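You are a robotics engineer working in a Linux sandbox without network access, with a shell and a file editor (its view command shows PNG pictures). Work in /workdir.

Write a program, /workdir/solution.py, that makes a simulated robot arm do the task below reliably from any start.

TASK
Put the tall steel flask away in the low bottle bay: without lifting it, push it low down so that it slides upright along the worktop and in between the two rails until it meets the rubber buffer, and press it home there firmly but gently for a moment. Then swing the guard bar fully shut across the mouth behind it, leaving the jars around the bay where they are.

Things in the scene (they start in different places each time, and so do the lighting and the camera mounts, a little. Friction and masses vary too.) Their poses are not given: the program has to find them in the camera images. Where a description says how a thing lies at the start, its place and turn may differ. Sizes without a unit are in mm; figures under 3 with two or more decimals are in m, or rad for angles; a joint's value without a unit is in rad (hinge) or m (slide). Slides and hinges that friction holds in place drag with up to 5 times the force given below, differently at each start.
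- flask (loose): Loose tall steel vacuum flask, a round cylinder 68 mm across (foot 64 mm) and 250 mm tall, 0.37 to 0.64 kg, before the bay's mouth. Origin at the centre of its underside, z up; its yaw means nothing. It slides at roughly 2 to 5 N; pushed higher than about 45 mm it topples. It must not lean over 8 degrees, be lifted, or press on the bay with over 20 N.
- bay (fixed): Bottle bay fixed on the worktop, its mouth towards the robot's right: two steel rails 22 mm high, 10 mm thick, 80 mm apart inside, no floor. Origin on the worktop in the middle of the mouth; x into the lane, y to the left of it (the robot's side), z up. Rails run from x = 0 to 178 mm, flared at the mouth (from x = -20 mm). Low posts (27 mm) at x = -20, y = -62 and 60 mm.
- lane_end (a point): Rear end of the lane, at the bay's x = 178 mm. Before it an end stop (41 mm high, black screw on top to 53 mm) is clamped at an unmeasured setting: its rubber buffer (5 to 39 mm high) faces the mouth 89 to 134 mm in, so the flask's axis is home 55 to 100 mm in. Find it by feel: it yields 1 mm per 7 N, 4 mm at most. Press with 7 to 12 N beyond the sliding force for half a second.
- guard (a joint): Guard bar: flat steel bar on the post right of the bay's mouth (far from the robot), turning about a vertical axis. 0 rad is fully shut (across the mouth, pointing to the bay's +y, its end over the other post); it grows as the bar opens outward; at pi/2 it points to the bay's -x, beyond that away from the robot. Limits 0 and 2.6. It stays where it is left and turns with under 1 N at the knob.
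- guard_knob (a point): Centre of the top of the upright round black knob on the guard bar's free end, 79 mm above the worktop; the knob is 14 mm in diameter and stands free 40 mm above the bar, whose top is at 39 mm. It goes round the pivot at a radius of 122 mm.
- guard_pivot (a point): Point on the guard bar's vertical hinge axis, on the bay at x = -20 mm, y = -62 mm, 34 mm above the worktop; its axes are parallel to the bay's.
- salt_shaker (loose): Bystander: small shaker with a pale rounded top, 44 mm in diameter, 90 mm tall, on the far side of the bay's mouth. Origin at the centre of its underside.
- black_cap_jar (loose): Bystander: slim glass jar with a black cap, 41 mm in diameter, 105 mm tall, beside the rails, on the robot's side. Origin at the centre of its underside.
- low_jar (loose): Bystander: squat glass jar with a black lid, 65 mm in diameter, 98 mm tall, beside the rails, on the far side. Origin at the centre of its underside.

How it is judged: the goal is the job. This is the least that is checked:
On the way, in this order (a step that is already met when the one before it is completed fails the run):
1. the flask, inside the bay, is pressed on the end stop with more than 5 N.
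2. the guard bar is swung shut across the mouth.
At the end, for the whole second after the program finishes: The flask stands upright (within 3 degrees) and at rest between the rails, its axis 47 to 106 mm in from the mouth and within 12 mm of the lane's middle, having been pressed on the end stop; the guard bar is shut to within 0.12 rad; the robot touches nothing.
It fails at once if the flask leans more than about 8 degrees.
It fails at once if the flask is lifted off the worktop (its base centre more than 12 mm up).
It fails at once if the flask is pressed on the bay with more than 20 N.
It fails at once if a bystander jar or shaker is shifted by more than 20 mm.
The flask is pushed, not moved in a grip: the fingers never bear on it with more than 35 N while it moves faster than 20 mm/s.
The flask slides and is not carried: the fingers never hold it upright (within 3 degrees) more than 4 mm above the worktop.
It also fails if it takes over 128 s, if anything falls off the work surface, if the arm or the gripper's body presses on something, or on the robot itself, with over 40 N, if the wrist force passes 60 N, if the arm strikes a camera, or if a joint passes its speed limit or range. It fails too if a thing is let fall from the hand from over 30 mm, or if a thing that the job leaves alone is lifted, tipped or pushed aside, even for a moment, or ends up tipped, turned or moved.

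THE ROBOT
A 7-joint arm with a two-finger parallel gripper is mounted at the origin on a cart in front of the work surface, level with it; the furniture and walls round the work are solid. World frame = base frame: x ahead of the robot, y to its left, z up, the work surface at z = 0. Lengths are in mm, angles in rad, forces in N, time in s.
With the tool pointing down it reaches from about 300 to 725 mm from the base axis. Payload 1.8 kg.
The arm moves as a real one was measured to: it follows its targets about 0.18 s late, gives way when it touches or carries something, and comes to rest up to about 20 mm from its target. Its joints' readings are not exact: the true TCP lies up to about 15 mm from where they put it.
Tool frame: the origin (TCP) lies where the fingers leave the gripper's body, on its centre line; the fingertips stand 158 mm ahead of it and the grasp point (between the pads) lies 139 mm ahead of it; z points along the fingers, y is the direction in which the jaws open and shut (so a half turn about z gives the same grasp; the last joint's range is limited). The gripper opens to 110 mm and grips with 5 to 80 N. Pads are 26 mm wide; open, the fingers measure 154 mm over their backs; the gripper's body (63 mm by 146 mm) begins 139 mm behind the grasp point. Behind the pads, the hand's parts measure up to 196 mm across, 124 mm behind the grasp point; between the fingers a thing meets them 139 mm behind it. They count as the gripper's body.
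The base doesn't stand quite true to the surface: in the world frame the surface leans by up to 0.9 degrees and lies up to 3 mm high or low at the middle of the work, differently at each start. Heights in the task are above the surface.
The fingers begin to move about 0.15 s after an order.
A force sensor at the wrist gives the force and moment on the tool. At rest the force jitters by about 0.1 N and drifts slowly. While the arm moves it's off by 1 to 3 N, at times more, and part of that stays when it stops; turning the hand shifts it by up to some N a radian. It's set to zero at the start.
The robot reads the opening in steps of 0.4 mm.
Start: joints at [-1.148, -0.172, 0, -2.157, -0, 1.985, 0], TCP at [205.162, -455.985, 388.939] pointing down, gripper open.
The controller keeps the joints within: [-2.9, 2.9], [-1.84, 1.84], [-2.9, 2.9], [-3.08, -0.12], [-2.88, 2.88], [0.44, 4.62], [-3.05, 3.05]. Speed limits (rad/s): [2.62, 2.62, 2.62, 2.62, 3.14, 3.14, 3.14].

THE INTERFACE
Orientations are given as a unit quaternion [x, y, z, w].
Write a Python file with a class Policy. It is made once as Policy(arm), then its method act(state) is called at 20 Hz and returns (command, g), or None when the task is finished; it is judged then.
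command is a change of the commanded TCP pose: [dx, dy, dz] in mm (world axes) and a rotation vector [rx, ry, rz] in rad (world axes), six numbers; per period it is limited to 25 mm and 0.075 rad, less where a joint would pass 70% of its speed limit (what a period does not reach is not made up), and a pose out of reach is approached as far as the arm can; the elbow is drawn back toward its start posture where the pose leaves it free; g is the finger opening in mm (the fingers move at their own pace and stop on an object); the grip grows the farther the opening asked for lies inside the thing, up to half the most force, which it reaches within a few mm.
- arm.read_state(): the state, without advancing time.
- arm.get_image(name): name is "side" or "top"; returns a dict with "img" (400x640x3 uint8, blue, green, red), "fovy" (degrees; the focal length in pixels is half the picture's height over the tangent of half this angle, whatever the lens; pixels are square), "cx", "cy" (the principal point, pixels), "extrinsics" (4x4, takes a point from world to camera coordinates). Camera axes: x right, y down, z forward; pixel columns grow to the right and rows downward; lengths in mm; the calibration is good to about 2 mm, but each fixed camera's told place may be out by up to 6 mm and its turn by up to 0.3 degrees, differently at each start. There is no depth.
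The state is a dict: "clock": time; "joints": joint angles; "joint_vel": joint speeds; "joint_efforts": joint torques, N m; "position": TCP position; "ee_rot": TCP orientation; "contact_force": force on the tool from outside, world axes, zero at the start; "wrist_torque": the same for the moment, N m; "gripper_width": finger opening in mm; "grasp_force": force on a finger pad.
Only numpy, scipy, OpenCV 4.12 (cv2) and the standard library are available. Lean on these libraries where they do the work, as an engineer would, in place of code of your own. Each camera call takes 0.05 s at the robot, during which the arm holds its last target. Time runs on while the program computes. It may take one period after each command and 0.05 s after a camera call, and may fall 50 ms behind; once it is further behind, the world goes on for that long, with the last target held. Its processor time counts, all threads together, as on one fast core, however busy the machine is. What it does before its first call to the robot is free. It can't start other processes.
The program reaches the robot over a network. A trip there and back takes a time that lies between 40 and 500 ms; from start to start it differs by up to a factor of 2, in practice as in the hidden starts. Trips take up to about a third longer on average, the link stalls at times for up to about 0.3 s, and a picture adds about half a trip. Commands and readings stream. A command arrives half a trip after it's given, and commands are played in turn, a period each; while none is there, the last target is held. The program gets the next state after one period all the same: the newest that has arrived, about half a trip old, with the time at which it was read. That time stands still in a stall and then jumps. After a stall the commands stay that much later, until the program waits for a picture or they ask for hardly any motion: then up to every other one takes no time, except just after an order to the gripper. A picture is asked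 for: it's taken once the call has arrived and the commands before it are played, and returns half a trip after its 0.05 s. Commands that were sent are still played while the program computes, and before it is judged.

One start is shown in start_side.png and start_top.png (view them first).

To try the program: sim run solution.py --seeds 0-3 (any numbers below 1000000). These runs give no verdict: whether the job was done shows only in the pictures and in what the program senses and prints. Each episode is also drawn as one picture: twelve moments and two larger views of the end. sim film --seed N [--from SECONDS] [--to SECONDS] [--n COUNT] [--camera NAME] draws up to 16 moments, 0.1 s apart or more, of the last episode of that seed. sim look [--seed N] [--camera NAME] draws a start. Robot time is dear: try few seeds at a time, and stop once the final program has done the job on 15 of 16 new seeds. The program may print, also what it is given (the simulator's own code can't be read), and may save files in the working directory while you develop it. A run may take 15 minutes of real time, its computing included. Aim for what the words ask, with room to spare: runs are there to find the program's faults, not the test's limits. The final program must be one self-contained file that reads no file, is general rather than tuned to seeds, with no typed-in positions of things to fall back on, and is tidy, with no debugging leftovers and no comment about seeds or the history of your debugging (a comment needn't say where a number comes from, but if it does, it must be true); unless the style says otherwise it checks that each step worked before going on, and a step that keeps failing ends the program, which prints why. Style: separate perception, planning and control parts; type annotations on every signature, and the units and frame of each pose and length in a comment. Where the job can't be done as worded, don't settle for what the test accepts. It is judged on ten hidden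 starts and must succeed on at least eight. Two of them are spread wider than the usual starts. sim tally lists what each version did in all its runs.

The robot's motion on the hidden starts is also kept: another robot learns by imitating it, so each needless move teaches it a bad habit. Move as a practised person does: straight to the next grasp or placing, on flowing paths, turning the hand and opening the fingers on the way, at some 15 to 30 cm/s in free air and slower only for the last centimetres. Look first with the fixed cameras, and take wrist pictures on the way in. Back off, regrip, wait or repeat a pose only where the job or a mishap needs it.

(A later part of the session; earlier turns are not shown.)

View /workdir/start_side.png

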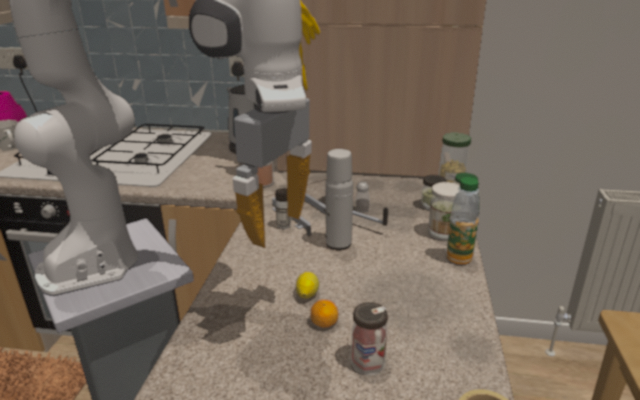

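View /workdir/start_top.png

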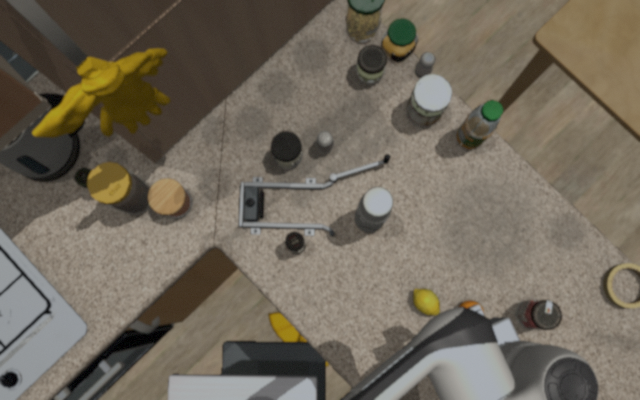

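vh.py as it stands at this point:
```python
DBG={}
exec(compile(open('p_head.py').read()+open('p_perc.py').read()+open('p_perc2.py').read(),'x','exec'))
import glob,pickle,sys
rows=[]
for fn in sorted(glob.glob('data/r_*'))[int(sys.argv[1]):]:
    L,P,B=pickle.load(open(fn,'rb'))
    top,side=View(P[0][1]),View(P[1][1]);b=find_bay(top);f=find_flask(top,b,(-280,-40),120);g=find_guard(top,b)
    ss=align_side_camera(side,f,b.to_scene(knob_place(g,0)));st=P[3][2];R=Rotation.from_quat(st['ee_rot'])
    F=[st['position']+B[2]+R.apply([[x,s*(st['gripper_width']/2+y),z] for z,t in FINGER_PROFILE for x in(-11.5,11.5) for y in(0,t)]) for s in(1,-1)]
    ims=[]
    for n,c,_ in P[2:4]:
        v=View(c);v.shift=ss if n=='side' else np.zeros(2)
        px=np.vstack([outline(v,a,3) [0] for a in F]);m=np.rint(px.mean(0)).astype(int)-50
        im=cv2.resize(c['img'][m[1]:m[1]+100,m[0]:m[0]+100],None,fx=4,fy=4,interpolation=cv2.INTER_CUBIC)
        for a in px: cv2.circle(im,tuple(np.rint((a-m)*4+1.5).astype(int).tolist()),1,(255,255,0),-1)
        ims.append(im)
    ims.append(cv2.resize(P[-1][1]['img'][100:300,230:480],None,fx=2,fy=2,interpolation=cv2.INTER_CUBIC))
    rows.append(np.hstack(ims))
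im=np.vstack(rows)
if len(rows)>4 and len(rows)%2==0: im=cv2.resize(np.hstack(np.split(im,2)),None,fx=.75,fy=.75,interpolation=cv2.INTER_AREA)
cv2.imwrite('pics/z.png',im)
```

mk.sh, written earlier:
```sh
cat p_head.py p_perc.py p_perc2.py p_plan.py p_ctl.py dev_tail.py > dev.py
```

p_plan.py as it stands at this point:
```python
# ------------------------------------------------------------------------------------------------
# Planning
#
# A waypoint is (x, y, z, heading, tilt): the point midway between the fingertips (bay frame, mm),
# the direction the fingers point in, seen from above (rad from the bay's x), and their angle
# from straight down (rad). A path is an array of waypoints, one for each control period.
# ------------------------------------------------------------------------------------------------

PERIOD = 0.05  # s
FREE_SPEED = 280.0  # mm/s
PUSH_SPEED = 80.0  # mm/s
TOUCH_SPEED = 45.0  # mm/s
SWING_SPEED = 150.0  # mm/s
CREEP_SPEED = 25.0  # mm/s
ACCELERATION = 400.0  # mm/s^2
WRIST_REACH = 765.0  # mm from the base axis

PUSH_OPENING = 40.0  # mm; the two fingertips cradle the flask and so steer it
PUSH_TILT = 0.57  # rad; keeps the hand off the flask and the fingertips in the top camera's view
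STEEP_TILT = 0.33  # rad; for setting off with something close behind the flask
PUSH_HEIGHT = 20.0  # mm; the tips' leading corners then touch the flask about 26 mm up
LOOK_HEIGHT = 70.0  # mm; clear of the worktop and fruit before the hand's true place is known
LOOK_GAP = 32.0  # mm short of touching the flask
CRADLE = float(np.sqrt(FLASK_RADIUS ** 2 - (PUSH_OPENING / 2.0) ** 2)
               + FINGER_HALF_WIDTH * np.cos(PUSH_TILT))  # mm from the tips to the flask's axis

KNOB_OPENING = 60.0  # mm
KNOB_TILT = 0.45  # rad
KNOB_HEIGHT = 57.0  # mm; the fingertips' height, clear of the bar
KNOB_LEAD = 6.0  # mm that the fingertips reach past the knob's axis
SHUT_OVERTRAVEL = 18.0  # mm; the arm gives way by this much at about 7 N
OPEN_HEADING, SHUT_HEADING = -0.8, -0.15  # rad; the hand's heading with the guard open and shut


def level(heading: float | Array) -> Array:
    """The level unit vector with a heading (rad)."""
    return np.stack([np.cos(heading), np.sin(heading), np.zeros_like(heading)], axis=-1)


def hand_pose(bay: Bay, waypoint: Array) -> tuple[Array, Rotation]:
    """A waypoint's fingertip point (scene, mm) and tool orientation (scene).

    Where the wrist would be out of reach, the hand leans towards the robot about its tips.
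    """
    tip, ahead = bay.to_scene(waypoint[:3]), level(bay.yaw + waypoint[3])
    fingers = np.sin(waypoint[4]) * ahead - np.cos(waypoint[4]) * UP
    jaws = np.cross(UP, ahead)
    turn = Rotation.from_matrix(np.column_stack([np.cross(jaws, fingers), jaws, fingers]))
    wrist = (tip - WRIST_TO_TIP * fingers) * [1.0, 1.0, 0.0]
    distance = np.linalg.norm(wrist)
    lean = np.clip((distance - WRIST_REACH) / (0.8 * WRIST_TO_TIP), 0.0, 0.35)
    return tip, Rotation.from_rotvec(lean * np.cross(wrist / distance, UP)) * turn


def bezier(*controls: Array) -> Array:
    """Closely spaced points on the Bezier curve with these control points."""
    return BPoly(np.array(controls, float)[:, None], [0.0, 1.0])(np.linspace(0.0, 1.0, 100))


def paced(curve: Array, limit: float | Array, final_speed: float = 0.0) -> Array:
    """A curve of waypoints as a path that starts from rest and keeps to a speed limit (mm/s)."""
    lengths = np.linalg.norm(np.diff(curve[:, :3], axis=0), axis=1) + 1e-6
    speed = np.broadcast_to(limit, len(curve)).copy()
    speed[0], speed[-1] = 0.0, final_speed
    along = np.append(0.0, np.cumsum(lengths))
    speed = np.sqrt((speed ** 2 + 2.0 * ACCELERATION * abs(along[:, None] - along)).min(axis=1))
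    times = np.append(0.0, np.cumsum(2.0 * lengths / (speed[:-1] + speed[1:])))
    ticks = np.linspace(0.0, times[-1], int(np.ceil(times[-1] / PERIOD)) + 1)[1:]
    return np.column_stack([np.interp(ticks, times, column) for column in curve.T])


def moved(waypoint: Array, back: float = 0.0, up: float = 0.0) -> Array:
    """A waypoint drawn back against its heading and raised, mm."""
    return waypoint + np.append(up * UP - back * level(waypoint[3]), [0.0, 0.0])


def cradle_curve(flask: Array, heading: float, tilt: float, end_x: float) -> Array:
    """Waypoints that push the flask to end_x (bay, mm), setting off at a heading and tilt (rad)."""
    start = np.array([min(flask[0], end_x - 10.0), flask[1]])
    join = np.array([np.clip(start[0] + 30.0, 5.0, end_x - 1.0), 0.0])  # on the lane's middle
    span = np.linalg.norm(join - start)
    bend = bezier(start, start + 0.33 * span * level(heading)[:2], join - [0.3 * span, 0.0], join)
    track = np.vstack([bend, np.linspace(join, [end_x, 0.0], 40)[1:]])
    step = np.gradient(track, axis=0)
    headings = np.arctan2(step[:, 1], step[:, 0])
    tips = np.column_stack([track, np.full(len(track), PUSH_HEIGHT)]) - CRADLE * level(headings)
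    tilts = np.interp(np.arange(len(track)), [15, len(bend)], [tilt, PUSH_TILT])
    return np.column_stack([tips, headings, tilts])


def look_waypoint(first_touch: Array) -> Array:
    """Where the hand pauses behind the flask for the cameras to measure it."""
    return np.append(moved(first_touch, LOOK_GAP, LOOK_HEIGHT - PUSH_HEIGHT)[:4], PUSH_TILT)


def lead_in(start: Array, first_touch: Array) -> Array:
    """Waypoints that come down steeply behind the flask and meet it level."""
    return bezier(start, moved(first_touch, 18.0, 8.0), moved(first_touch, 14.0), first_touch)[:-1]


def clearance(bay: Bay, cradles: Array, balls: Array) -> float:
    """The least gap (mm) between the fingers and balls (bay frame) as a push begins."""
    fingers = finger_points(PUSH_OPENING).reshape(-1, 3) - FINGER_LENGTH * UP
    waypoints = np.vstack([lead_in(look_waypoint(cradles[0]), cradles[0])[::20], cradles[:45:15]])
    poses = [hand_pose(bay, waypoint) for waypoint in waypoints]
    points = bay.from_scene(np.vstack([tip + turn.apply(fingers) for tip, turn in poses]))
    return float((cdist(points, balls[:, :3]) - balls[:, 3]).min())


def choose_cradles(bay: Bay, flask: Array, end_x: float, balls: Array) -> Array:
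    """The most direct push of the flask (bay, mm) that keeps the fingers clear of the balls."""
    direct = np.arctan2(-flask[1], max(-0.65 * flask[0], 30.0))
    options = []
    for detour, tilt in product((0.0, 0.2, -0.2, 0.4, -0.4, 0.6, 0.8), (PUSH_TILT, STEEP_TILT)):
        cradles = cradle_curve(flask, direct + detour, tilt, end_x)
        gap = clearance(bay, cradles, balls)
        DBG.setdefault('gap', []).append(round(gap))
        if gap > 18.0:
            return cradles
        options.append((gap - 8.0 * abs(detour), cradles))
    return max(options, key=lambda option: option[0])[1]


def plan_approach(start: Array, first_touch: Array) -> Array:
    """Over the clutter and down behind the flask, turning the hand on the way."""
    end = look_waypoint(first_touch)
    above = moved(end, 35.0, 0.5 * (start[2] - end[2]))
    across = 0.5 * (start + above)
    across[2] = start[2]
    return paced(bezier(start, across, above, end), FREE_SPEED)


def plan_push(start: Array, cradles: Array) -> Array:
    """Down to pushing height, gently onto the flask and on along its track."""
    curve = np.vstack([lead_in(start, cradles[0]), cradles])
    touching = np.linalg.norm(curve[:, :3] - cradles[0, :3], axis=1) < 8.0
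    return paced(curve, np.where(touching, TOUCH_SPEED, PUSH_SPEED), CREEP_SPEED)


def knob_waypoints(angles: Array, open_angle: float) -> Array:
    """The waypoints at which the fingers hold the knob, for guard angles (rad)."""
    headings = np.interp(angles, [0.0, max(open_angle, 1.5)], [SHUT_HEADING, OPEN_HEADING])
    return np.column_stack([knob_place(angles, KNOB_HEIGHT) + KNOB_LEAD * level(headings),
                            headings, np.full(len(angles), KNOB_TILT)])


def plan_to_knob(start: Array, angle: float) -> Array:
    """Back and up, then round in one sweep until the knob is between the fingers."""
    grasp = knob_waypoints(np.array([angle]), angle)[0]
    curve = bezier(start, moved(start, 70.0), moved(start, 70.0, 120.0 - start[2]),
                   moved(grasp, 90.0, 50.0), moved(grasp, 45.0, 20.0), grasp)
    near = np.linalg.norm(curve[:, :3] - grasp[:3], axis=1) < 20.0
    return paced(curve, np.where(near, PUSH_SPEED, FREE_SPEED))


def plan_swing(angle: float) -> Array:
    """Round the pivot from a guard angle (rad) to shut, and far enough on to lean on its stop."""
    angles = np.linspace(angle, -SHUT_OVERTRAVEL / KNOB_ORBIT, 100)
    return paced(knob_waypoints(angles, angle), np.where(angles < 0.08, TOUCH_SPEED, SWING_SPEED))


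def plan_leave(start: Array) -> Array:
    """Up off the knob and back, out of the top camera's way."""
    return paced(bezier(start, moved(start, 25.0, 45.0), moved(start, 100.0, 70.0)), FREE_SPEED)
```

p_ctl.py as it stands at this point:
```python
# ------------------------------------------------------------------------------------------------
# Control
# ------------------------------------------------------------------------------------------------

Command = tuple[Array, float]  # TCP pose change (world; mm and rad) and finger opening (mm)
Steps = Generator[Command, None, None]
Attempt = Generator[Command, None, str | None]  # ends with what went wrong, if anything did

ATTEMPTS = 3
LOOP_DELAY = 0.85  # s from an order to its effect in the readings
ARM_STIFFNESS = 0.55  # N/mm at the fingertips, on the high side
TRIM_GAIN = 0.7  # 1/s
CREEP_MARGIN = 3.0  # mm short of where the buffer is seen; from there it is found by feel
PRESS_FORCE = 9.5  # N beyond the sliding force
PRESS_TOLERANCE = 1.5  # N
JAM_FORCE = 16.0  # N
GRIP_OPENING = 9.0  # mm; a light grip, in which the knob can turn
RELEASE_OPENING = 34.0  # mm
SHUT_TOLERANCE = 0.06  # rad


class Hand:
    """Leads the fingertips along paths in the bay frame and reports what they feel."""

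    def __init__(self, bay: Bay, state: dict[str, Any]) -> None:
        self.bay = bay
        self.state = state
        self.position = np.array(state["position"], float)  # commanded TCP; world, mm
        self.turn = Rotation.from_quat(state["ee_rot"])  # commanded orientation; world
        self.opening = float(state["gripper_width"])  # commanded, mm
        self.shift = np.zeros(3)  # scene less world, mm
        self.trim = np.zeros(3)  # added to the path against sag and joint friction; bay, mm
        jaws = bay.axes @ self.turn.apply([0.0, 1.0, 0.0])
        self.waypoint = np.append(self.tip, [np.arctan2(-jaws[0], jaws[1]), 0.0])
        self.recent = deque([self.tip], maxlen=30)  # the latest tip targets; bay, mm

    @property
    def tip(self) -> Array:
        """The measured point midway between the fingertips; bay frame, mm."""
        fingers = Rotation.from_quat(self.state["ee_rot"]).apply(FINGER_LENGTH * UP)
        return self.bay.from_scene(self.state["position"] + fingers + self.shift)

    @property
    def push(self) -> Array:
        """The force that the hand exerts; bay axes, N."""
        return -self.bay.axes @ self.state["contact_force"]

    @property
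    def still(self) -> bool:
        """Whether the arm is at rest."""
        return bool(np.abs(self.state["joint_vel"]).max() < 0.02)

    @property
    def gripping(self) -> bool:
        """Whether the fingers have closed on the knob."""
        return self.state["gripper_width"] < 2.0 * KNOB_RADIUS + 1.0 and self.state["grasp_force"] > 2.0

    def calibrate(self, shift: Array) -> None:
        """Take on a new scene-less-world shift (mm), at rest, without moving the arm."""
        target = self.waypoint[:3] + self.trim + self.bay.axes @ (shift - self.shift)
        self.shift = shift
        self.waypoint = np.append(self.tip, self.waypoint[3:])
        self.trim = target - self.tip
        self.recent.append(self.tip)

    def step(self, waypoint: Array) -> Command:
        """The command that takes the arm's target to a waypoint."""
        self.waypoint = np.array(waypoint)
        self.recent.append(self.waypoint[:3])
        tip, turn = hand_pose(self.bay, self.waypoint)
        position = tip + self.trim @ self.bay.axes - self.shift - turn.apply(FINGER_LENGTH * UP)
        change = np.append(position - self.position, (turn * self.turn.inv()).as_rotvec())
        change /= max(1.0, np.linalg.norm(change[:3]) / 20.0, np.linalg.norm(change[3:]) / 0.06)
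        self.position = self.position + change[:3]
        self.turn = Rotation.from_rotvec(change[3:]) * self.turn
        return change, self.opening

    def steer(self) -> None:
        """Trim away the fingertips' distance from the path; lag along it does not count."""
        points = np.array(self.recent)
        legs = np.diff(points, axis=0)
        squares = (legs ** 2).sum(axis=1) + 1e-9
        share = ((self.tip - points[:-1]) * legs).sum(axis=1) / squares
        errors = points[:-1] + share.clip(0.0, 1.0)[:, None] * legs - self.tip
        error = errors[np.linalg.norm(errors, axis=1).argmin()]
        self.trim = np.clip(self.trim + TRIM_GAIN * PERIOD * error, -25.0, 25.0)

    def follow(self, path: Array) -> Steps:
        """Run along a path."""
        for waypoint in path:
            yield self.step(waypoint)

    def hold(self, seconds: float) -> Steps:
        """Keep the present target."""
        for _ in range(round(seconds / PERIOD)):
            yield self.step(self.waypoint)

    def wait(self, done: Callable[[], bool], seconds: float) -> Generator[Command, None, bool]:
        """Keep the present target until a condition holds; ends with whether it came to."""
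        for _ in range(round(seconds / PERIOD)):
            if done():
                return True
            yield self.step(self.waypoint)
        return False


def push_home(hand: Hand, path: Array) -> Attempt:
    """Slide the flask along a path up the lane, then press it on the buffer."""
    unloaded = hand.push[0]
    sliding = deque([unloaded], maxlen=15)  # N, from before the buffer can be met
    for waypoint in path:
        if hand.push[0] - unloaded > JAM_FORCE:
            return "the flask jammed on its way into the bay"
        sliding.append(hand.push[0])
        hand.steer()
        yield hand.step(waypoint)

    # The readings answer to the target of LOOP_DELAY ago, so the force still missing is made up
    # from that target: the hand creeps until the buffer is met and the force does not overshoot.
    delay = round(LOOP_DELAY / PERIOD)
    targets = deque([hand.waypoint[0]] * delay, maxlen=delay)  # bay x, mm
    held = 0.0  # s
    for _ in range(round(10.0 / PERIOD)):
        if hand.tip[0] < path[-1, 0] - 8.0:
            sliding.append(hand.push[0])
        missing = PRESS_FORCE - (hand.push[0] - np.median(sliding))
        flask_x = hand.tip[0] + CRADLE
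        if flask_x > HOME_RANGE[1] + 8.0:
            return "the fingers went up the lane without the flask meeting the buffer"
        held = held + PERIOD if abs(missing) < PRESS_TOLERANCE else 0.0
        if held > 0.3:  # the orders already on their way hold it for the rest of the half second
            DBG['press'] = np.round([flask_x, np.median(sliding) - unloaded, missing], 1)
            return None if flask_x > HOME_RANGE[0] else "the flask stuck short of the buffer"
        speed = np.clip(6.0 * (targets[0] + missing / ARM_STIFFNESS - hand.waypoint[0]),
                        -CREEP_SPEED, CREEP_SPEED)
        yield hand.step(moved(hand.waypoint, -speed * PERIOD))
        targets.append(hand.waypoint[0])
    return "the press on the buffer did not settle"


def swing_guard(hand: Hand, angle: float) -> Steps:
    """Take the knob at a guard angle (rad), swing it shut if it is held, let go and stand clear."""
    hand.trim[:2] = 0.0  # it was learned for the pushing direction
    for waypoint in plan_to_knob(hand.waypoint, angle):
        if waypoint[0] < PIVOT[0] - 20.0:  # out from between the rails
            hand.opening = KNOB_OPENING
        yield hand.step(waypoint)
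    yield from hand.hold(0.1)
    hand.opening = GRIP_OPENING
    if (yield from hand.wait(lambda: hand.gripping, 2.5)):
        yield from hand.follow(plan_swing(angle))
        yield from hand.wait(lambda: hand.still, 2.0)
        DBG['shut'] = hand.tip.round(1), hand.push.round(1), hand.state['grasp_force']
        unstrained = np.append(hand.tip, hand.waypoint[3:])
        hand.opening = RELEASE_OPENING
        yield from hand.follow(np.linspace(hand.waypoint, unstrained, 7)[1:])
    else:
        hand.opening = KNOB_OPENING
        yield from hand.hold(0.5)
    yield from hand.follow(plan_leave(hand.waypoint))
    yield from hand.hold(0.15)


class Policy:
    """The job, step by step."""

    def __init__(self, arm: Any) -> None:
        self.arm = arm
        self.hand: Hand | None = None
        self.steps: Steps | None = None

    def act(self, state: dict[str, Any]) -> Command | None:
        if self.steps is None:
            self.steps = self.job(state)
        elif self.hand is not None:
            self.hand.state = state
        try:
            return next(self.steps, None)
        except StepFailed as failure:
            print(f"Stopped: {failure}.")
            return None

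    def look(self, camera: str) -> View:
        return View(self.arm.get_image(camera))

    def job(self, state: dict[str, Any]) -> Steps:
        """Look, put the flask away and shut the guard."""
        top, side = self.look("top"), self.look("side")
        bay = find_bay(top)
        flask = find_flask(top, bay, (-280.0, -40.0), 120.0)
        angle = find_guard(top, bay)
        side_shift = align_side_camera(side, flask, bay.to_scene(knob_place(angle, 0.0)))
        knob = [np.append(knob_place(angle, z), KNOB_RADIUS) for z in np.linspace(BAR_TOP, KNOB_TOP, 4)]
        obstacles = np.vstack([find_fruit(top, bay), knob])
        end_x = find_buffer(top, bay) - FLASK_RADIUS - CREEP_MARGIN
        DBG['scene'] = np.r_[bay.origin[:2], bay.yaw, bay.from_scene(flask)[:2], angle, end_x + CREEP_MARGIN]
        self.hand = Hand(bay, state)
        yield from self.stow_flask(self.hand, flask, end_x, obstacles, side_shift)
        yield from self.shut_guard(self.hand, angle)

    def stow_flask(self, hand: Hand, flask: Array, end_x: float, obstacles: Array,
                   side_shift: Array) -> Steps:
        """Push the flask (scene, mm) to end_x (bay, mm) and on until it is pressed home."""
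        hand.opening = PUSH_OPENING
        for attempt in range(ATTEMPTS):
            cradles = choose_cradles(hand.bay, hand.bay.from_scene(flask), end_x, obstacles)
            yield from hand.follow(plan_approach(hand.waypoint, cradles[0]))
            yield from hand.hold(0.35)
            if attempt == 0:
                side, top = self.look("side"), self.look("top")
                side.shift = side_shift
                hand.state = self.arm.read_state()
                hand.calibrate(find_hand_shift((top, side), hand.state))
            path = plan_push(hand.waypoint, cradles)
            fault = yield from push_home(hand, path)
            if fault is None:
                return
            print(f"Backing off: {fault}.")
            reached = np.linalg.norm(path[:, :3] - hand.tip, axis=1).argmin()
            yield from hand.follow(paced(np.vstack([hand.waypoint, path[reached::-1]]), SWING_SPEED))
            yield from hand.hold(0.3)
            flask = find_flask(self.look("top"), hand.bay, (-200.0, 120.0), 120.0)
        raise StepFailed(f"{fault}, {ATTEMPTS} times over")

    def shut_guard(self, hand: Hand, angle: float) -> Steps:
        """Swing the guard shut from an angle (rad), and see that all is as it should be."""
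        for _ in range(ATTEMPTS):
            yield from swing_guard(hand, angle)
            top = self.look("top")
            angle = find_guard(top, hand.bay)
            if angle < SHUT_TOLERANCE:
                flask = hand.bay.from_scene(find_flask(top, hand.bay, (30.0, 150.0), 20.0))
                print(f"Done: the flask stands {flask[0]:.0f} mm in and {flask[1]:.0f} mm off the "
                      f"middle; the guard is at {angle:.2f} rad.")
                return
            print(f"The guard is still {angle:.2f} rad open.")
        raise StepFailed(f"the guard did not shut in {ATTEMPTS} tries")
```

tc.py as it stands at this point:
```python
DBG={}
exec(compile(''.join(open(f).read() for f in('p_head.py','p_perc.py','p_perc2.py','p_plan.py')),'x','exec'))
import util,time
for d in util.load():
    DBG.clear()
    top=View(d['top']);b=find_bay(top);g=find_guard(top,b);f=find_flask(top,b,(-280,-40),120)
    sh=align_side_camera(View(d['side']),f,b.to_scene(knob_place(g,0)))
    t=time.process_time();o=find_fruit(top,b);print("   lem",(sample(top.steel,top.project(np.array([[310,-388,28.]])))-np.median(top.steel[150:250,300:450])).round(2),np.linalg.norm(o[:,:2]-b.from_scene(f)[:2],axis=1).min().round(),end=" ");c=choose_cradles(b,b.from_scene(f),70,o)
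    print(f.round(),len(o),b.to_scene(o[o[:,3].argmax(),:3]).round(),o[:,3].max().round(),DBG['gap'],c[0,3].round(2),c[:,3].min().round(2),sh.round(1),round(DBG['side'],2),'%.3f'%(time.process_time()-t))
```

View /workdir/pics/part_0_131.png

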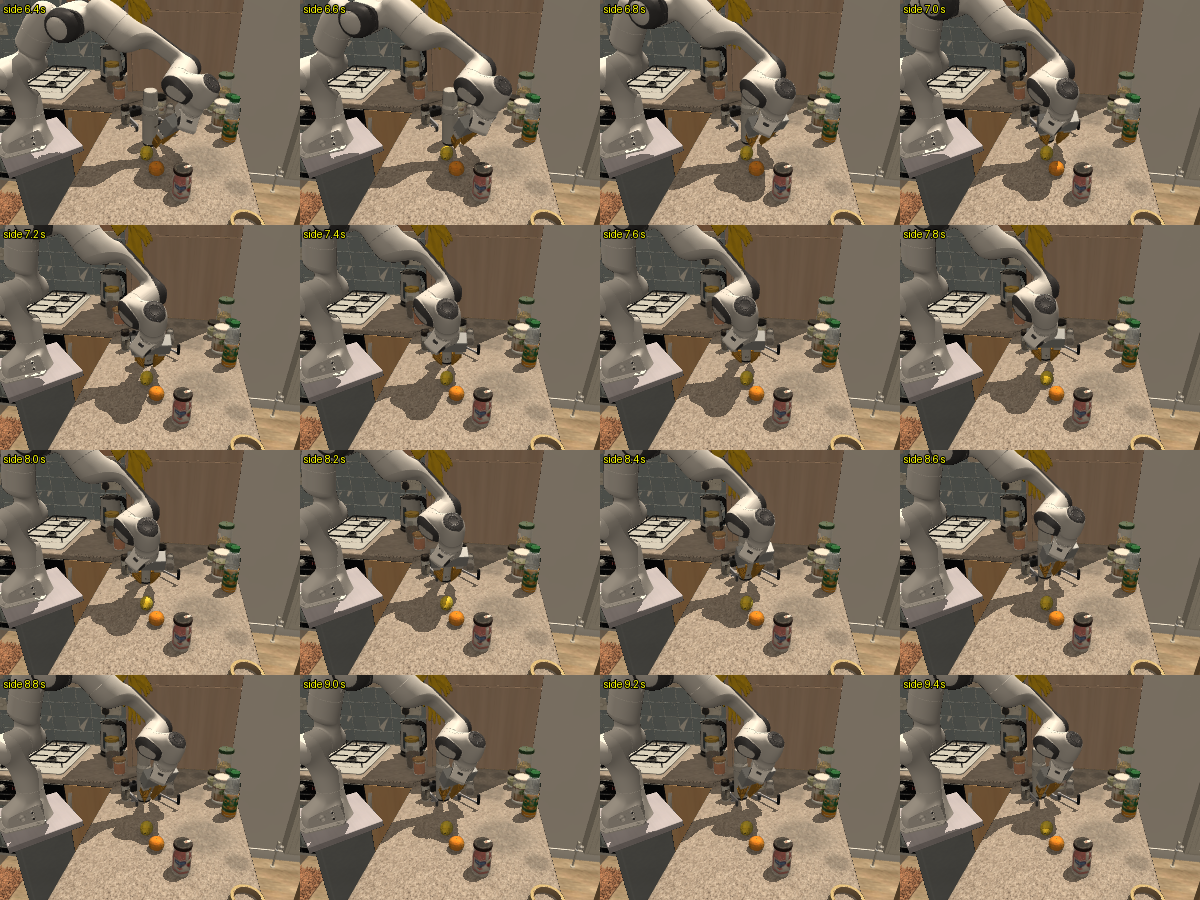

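```bash
cd /workdir; sim film --seed 131 --from 6.4 --to 9.4 --n 16 --camera top; ls -t pics | head -2; sim tally
```

```text
picture: /workdir/pics/part_1_131.png
part_1_131.png
part_0_131.png
version 1, grab.py: 18 runs, on seeds 0-11,112,117,123,131,145,159; peak wrist force 0 N, highest fall 0 mm, largest shift of a thing to be left alone 0 mm
version 2, t1.py: 2 runs, on seeds 3-4; peak wrist force 1 N, highest fall 0 mm, largest shift of a thing to be left alone 0 mm
version 3, t2.py: 1 runs, on seeds 4; peak wrist force 7 N, highest fall 0 mm, largest shift of a thing to be left alone 0 mm
version 4, dev.py: 2 runs, on seeds 117,131; peak wrist force 11 N, highest fall 0 mm, largest shift of a thing to be left alone 0 mm
version 5, touch.py: 2 runs, on seeds 5-6; peak wrist force 7 N, highest fall 0 mm, largest shift of a thing to be left alone 0 mm
The program as it stands hasn't run.
```

View /workdir/pics/part_1_131.png

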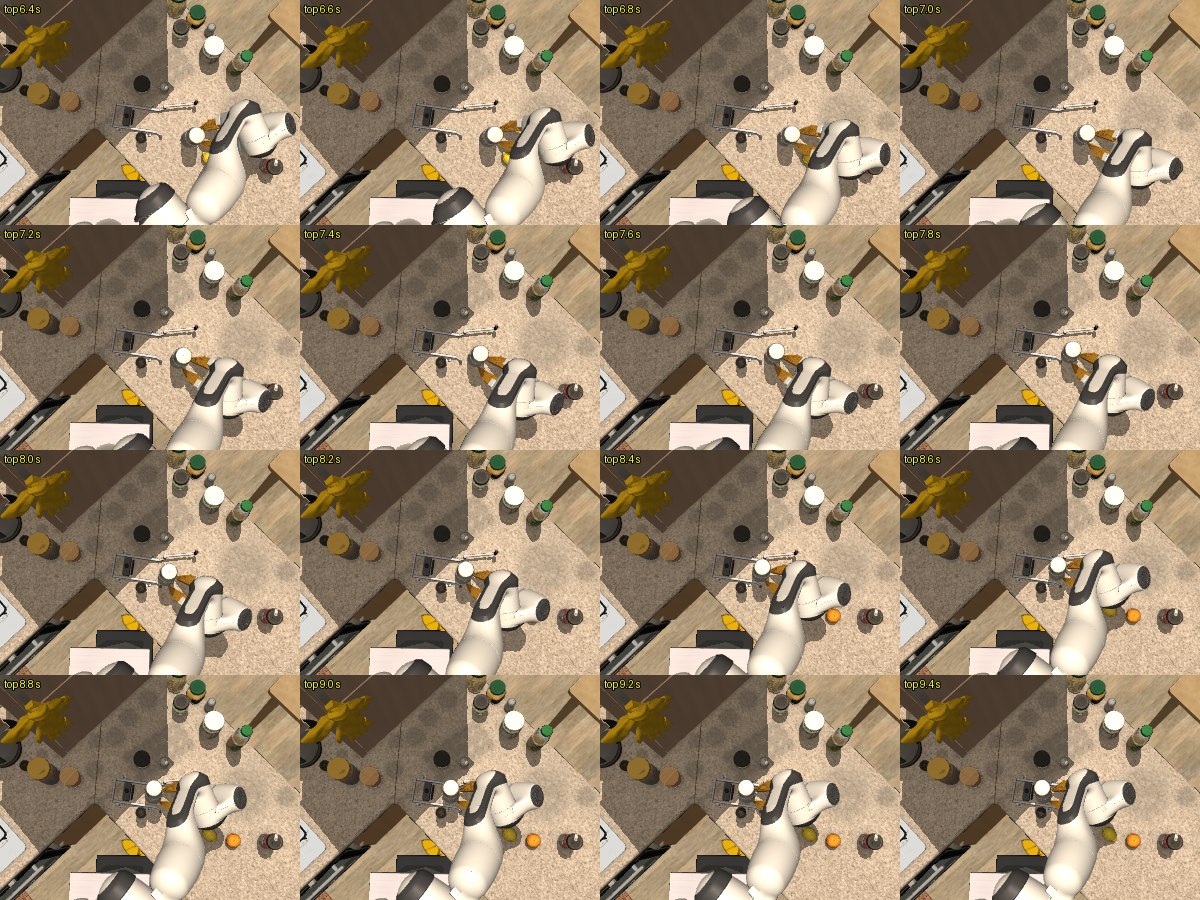

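```bash
cd /workdir; python3 - <<'E'
def rep(s,a,b):
    assert a in s,a
    return s.replace(a,b)
s=open('p_plan.py').read()
s=rep(s,"PUSH_HEIGHT = 20.0  # mm; the tips' leading corners then touch the flask about 26 mm up",
"PUSH_HEIGHTS = (25.0, 22.0)  # mm, first and last; fingers that sink a little cannot tip the flask")
s=rep(s,"LOOK_HEIGHT - PUSH_HEIGHT)","LOOK_HEIGHT - first_touch[2])")
a=s.index("    headings = np.arctan2(step");b=s.index("    return np.column_stack([tips")
s=s[:a]+'''    share = np.minimum(np.arange(len(track)) / len(bend), 1.0)  # of the bend
    # The cradle also holds the flask somewhat aslant, so the hand need not follow every turn.
    headings = 0.45 * np.arctan2(step[:, 1], step[:, 0]) + 0.55 * heading * (1.0 - share)
    heights = np.interp(share, [0.0, 1.0], PUSH_HEIGHTS)
    tips = np.column_stack([track, heights]) - CRADLE * level(headings)
    tilts = np.interp(share, [0.15, 1.0], [tilt, PUSH_TILT])
'''+s[b:]
s=rep(s,"    lengths = np.linalg.norm(np.diff(curve[:, :3], axis=0), axis=1) + 1e-6","    levers = [1.0, 1.0, 1.0, 120.0, 120.0]  # turning counts as travel, at 120 mm a radian\n    lengths = np.linalg.norm(np.diff(curve * levers, axis=0), axis=1) + 1e-6")
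a=s.index("def plan_to_knob");b=s.index("    near = np")
s=s[:a]+'''def plan_to_knob(start: Array, strain: float, angle: float) -> Array:
    """Ease off a strain (mm), then back, up and round until the knob is between the fingers."""
    grasp = knob_waypoints(np.array([angle]), angle)[0]
    free = moved(start, strain)
    sweep = bezier(free, moved(free, 70.0), moved(free, 70.0, 120.0 - free[2]),
                   moved(grasp, 90.0, 50.0), moved(grasp, 45.0, 20.0), grasp)
    curve = np.vstack([np.linspace(start, free, 20)[:-1], sweep])
'''+s[b:]
s=rep(s,"PUSH_SPEED = 80.0","PUSH_SPEED = 90.0")
s=rep(s,"SWING_SPEED = 150.0","SWING_SPEED = 170.0")
open('p_plan.py','w').write(s)
s=open('p_ctl.py').read()
s=rep(s,"ARM_STIFFNESS = 0.55  # N/mm at the fingertips, on the high side","ARM_STIFFNESS = 0.42  # N/mm at the fingertips, on the high side")
s=rep(s,"PRESS_FORCE = 9.5","PRESS_FORCE = 10.0")
s=rep(s,"GRIP_OPENING = 9.0  # mm; a light grip, in which the knob can turn","REACH_TRIM = (-3.0, -9.0)  # bay x and y, mm; joint friction stops the arm this far short of the knob\nGRIP_OPENING = 11.0  # mm; a light grip, in which the knob can turn")
s=rep(s,'''        self.waypoint = np.append(self.tip, self.waypoint[3:])
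        self.trim = target - self.tip
        self.recent.append(self.tip)
''','''        self.trim = (target - self.tip) * UP
        self.waypoint = np.append(target - self.trim, self.waypoint[3:])
        self.recent.append(self.waypoint[:3])
''')
s=rep(s,'''    hand.trim[:2] = 0.0  # it was learned for the pushing direction
    for waypoint in plan_to_knob(hand.waypoint, angle):
        if waypoint[0] < PIVOT[0] - 20.0:  # out from between the rails
            hand.opening = KNOB_OPENING
''','''    strain = max(0.0, hand.waypoint[0] - hand.tip[0])
    for waypoint in plan_to_knob(hand.waypoint, strain, angle):
        if waypoint[0] < PIVOT[0] - 20.0:  # out from between the rails
            hand.opening = KNOB_OPENING
            hand.trim[:2] += 0.2 * (REACH_TRIM - hand.trim[:2])
''')
s=rep(s,"        yield from hand.follow(plan_swing(angle))","        hand.trim[:2] = 0.0\n        DBG['grasp'] = np.r_[hand.tip - hand.waypoint[:3]]\n        yield from hand.follow(plan_swing(angle))")
open('p_ctl.py','w').write(s)
E
python3 tc.py | tail -6
cat > tk.py <<'E'
DBG={}
exec(compile(''.join(open(f).read() for f in('p_head.py','p_perc.py','p_perc2.py','p_plan.py')),'x','exec'))
b=Bay(np.array([500,-160,0.]),1.55)
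for x in (20,65):
  for a in (1.4,1.6,1.8,2.1,2.4):
    P=plan_to_knob(np.array([x+28,0,22,0,.57]),28,a);K=knob_place(np.full(9,a),0)+np.linspace(39,79,9)[:,None]*UP
    B=np.linspace(PIVOT+39*UP,knob_place(a,39),20);m=[]
    for w in P:
        t,R=hand_pose(b,w);p=b.from_scene(t+R.apply(finger_points(60 if w[0]<-40 else 40).reshape(-1,3)-158*UP));m.append((cdist(p,K).min()-7,cdist(p,B).min()-5))
    print(x,a,len(P)*.05,np.min(m,0).round())
E
python3 tk.py
cat > sm.py <<'E'
import pickle,glob,sys,numpy as np
np.set_printoptions(suppress=True,linewidth=200,precision=1)
for f in sorted(glob.glob('data/r_*'))[int(sys.argv[1]):]:
    L,P,B=pickle.load(open(f,'rb'))
    ph=[l for l in L if 'push_home' in l['ph']];F0=ph[0]['F'];c=[l for l in ph if l['tip'][2]<34];lane=[l for l in c if l['tip'][0]>-45]
    z=np.array([l['tip'][2] for l in c[6:]]);y=np.array([l['tip'][1] for l in lane])
    i=max(range(len(L)),key=lambda i:L[i]['F'][0] if L[i]['w']>35 else -9);after=np.median([l['F'][0] for l in L[i+18:i+30]])
    tc=[l['t'] for l in L if l['w']>35 and l['F'][0]>L[i]['F'][0]-2.5]
    sg=[l for l in L if 'swing' in l['ph']];pre=[l for l in sg if l['w']>55][-1];g=[l for l in sg if l['gf']>2 and l['w']<15];h=np.array([[.697,-.717,0],[.717,.697,0],[0,0,1]])
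    print(f[-10:-4],'z %.0f..%.0f rise %.0f y %.0f..%.0f'%(z.min(),z.max(),(z-np.minimum.accumulate(z)).max(),y.min(),y.max()),'Fmax-F0',L[i]['F']-F0,'held %.1f'%(tc[-1]-tc[0]),'knob err',h@(pre['tip']-pre['wp'][:3]),'gripped',h@(g[4]['tip']-pre['wp'][:3]) if g else 0,'gf %.0f'%np.median([l['gf'] for l in g]),'Fsw %.1f'%max(np.linalg.norm(l['F']) for l in g))
E
sh mk.sh; sim run dev.py --seeds 112; sim run dev.py --seeds 0-2; python3 sm.py -4; python3 vh.py -4
```

View /workdir/pics/z.png

```text
   lem [-0.86] 82.0 [ 388. -317.    0.] 50 [ 313. -391.   28.] 26.0 [-3, -3, -2, 1, 2, 2, 6, 9, 5, 6, 14, 19] 0.27 -0.11 [3.2 2.9] 1.14 0.022
   lem [-0.92] 92.0 [ 391. -315.    0.] 49 [ 313. -395.   28.] 26.0 [9, 11, 5, 6, 12, 13, 4, 8, 6, 7, 12, 15, 21] 0.26 -0.19 [0.4 0.9] 1.03 0.023
   lem [-0.9] 112.0 [ 393. -294.    0.] 48 [ 306. -393.   28.] 26.0 [22] -0.35 -0.35 [ 1.5 -0.3] 0.66 0.004
   lem [-0.77] 118.0 [ 378. -269.    0.] 49 [ 311. -389.   28.] 26.0 [29] -0.55 -0.55 [0.7 0.2] 0.74 0.003
   lem [-0.87] 162.0 [ 486. -363.    0.] 53 [ 312. -386.   28.] 25.0 [96] -0.2 -0.2 [3.9 0.2] 1.02 0.004
   lem [-0.83] 101.0 [ 432. -384.    0.] 51 [ 318. -390.   28.] 26.0 [30] -0.46 -0.46 [3.3 0. ] 1.13 0.003
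20 1.4 1.85 [10. 17.]
20 1.6 1.9000000000000001 [17. 18.]
20 1.8 1.9000000000000001 [22. 18.]
20 2.1 1.9500000000000002 [22. 12.]
20 2.4 1.9500000000000002 [22.  8.]
65 1.4 2.0 [10. 23.]
65 1.6 2.0 [13. 19.]
65 1.8 2.0500000000000003 [17. 18.]
65 2.1 2.0500000000000003 [21. 12.]
65 2.4 2.0500000000000003 [22.  8.]
seed 112: ran (23.01 s, 0.14 s of it while the program computed)
  peaks (forces smoothed over 0.04 s; joint_speed as a share of its limit): {'wrist_N': 10.99, 'joint_speed': 0.39}
  printed:
    Done: the flask stands 62 mm in and 10 mm off the middle; the guard is at -0.01 rad.
    /workdir/data/r_1799214374607.pkl [ 8.11 14.83  4.76]
    {'bay': [0.61], 'flask': [0.65], 'guard': [0.69, 1.1], 'side': [1.14], 'scene': [439.68, -188.51, 1.41, -135.18, 29.86, 1.87, 61.0], 'gap': [-3.0, -3.0, -2.0, 1.0, 2.0, 2.0, 6.0, 9.0, 5.0, 6.0, 14.0, 19.0], 'hand': [0.5, 0.59], 'press': [68.2, 1.5, 0.7], 'grasp': [-2.28, -0.84, 4.05], 'shut': [-11.7, 54.6, 57.1, 3.7, 2.8, 3.1, 14.92]}
seed 112 drawn, picture: /workdir/pics/film_26_112.png
1 run
seed 0: ran (22.8 s, 0.09 s of it while the program computed)
  peaks (forces smoothed over 0.04 s; joint_speed as a share of its limit): {'wrist_N': 11.85, 'joint_speed': 0.34}
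  printed:
    Done: the flask stands 56 mm in and -5 mm off the middle; the guard is at 0.02 rad.
    /workdir/data/r_1799214424686.pkl [ 6.29  7.32 -0.62]
    {'bay': [0.62], 'flask': [0.68], 'guard': [0.69, 1.26], 'side': [1.03], 'scene': [532.23, -128.12, 1.4, -101.63, 48.38, 1.82, 55.0], 'gap': [98.0], 'hand': [0.66, 0.65], 'press': [60.8, -1.0, 0.9], 'grasp': [-4.71, -0.44, -2.42], 'shut': [-12.7, 55.3, 53.3, 7.2, 3.5, -2.5, 17.41]}
seed 1: ran (21.11 s, 0.09 s of it while the program computed)
  peaks (forces smoothed over 0.04 s; joint_speed as a share of its limit): {'wrist_N': 10.98, 'joint_speed': 0.29}
  printed:
    Done: the flask stands 88 mm in and 3 mm off the middle; the guard is at -0.02 rad.
    /workdir/data/r_1799214424262.pkl [ 1.05 14.62  4.16]
    {'bay': [0.66], 'flask': [0.49], 'guard': [0.75, 1.15], 'side': [1.25], 'scene': [467.22, -148.49, 1.69, -124.42, 20.63, 1.86, 90.0], 'gap': [66.0], 'hand': [0.52, 0.6], 'press': [92.9, 1.6, 0.4], 'grasp': [-3.43, -2.26, 1.89], 'shut': [-13.3, 54.2, 58.7, 6.8, -1.3, 2.5, 16.29]}
seed 2: ran (22.77 s, 0.11 s of it while the program computed)
  peaks (forces smoothed over 0.04 s; joint_speed as a share of its limit): {'wrist_N': 11.91, 'joint_speed': 0.3}
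  printed:
    Done: the flask stands 69 mm in and -2 mm off the middle; the guard is at 0.02 rad.
    /workdir/data/r_1799214425108.pkl [8.16 9.18 2.35]
    {'bay': [0.57], 'flask': [0.74], 'guard': [0.61, 1.06], 'side': [1.02], 'scene': [526.09, -102.08, 1.43, -112.36, 39.42, 1.92, 72.0], 'gap': [97.0], 'hand': [0.63, 0.7], 'press': [75.5, 1.9, 1.0], 'grasp': [-4.67, -1.09, -2.62], 'shut': [-13.3, 54.8, 53.0, 6.3, 0.1, 1.6, 17.24]}
seed 0 drawn, picture: /workdir/pics/film_29_0.png
seed 1 drawn, picture: /workdir/pics/film_29_1.png
seed 2 drawn, picture: /workdir/pics/film_29_2.png
3 run
374607 z 21..24 rise 3 y -1..6 Fmax-F0 [11.4 -0.6 -1.5] held 1.7 knob err [-0.3  2.7  2.8] gripped [-1.  -2.2  4. ] gf 14 Fsw 7.0
424262 z 21..23 rise 1 y -6..2 Fmax-F0 [11.3 -0.1 -2.3] held 1.8 knob err [1.4 2.5 1. ] gripped [-0.7 -4.1  1.9] gf 15 Fsw 9.6
424686 z 18..27 rise 3 y -7..-1 Fmax-F0 [ 8.5 -3.3 -3.1] held 2.2 knob err [-1.9  2.2 -3.8] gripped [-2.8 -3.6 -2.5] gf 16 Fsw 10.3
425108 z 18..26 rise 1 y -7..-5 Fmax-F0 [11.5 -1.1 -3.2] held 2.0 knob err [-2.   1.9 -4. ] gripped [-2.4 -4.1 -2.7] gf 16 Fsw 9.2
```

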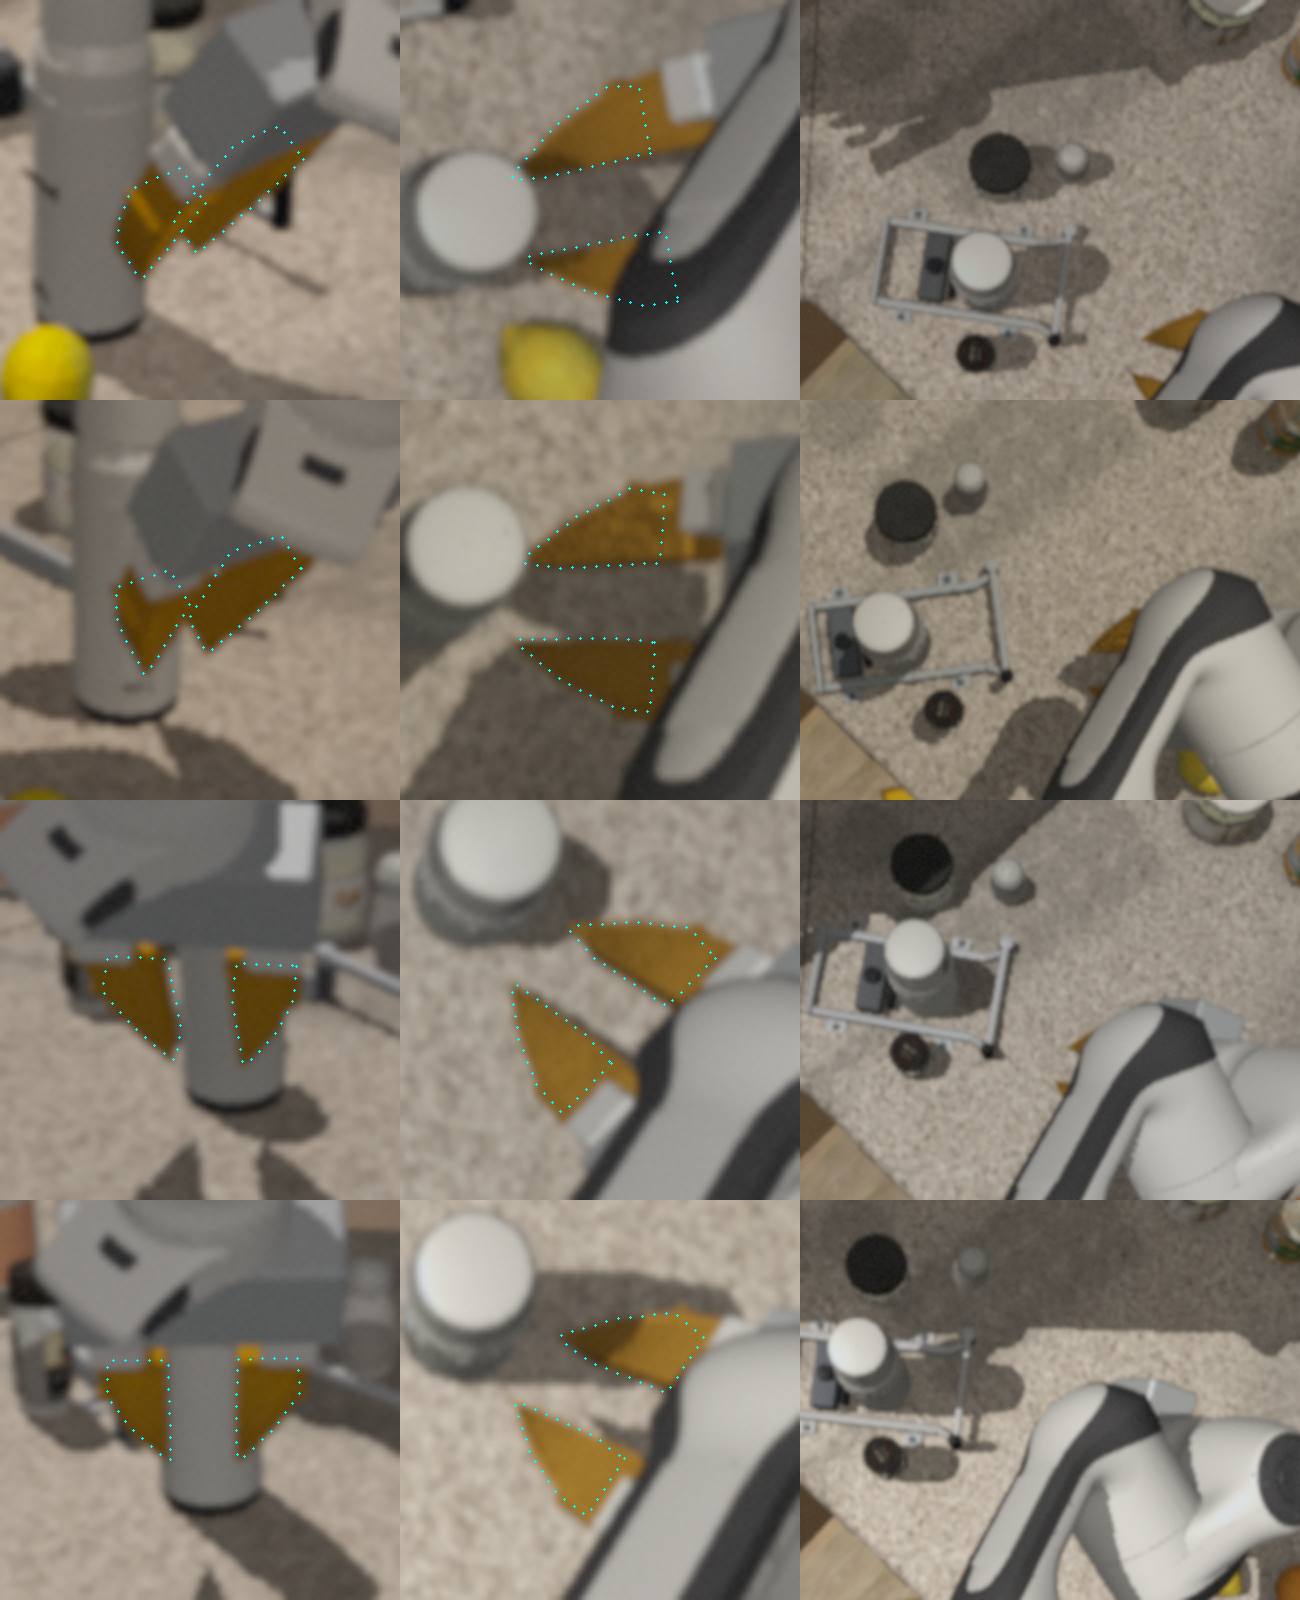

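```bash
cd /workdir; python3 - <<'E'
def rep(s,a,b):
    assert a in s,a
    return s.replace(a,b)
s=open('p_ctl.py').read()
s=rep(s,"""path[-1, 0] - 8.0:
            sliding.append(hand.push[0])
""","""path[-1, 0] - 8.0:
            sliding.append(hand.push[0])
            hand.steer()
""")
s=rep(s,"held > 0.3:","held > 0.22:")
open('p_ctl.py','w').write(s)
E
cat > inj.py <<'E'
_ph=push_home;_sg=swing_guard;_n=[0,0]
def push_home(hand,path):
    _n[0]+=1
    if _n[0]==1:
        yield from hand.follow(path[:int(len(path)*.72)]); return "injected"
    return (yield from _ph(hand,path))
def swing_guard(hand,angle):
    _n[1]+=1
    yield from _sg(hand,angle+(0.42 if _n[1]==1 else 0))
E
sh mk.sh; cat p_head.py p_perc.py p_perc2.py p_plan.py p_ctl.py inj.py dev_tail.py > inject.py; sim run dev.py --seeds 126; sim run inject.py --seeds 7; python3 sm.py -2; python3 vh.py -2
```

View /workdir/pics/z.png

```text
seed 126: ran (23.16 s, 0.09 s of it while the program computed)
  peaks (forces smoothed over 0.04 s; joint_speed as a share of its limit): {'wrist_N': 10.82, 'joint_speed': 0.3}
  printed:
    Done: the flask stands 73 mm in and 4 mm off the middle; the guard is at -0.01 rad.
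    /workdir/data/r_1799214500497.pkl [6.63 7.88 2.42]
    {'bay': [0.62], 'flask': [0.7], 'guard': [0.7, 1.09], 'side': [1.41], 'scene': [511.12, -77.84, 1.7, -130.69, 2.96, 2.05, 71.0], 'gap': [68.0], 'hand': [0.59, 0.53], 'press': [77.4, 1.3, 0.8], 'grasp': [-2.79, -1.18, 5.61], 'shut': [-12.1, 53.0, 59.6, 6.0, 0.1, 1.9, 13.76]}
seed 126 drawn, picture: /workdir/pics/film_30_126.png
1 run
seed 7: ran (36.39 s, 0.12 s of it while the program computed)
  peaks (forces smoothed over 0.04 s; joint_speed as a share of its limit): {'wrist_N': 11.07, 'joint_speed': 0.32}
  printed:
    Backing off: injected.
    The guard is still 1.82 rad open.
    Done: the flask stands 61 mm in and 5 mm off the middle; the guard is at -0.00 rad.
    /workdir/data/r_1799214556584.pkl [ 5.92  8.6  -0.15]
    {'bay': [0.59], 'flask': [0.58], 'guard': [0.64, 1.11], 'side': [1.1], 'scene': [529.25, -138.26, 1.47, -127.47, 50.2, 1.82, 66.0], 'gap': [82.0, 57.0], 'hand': [0.51, 0.49], 'press': [69.8, 1.6, 1.2], 'grasp': [-4.94, -0.73, -0.95], 'shut': [-12.8, 55.1, 54.3, 6.5, 0.1, -1.2, 16.46]}
seed 7 drawn, picture: /workdir/pics/film_31_7.png
1 run
500497 z 19..24 rise 5 y -4..0 Fmax-F0 [11.  -0.9 -0.6] held 1.7 knob err [-0.4  2.4  4.2] gripped [-1.  -2.9  5.6] gf 12 Fsw 8.0
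556584 z 19..31 rise 5 y -3..11 Fmax-F0 [10.2 -0.9 -2.3] held 1.8 knob err [-2.1  2.3 -2. ] gripped [-2.9 -4.2 -1.1] gf 16 Fsw 9.2
```

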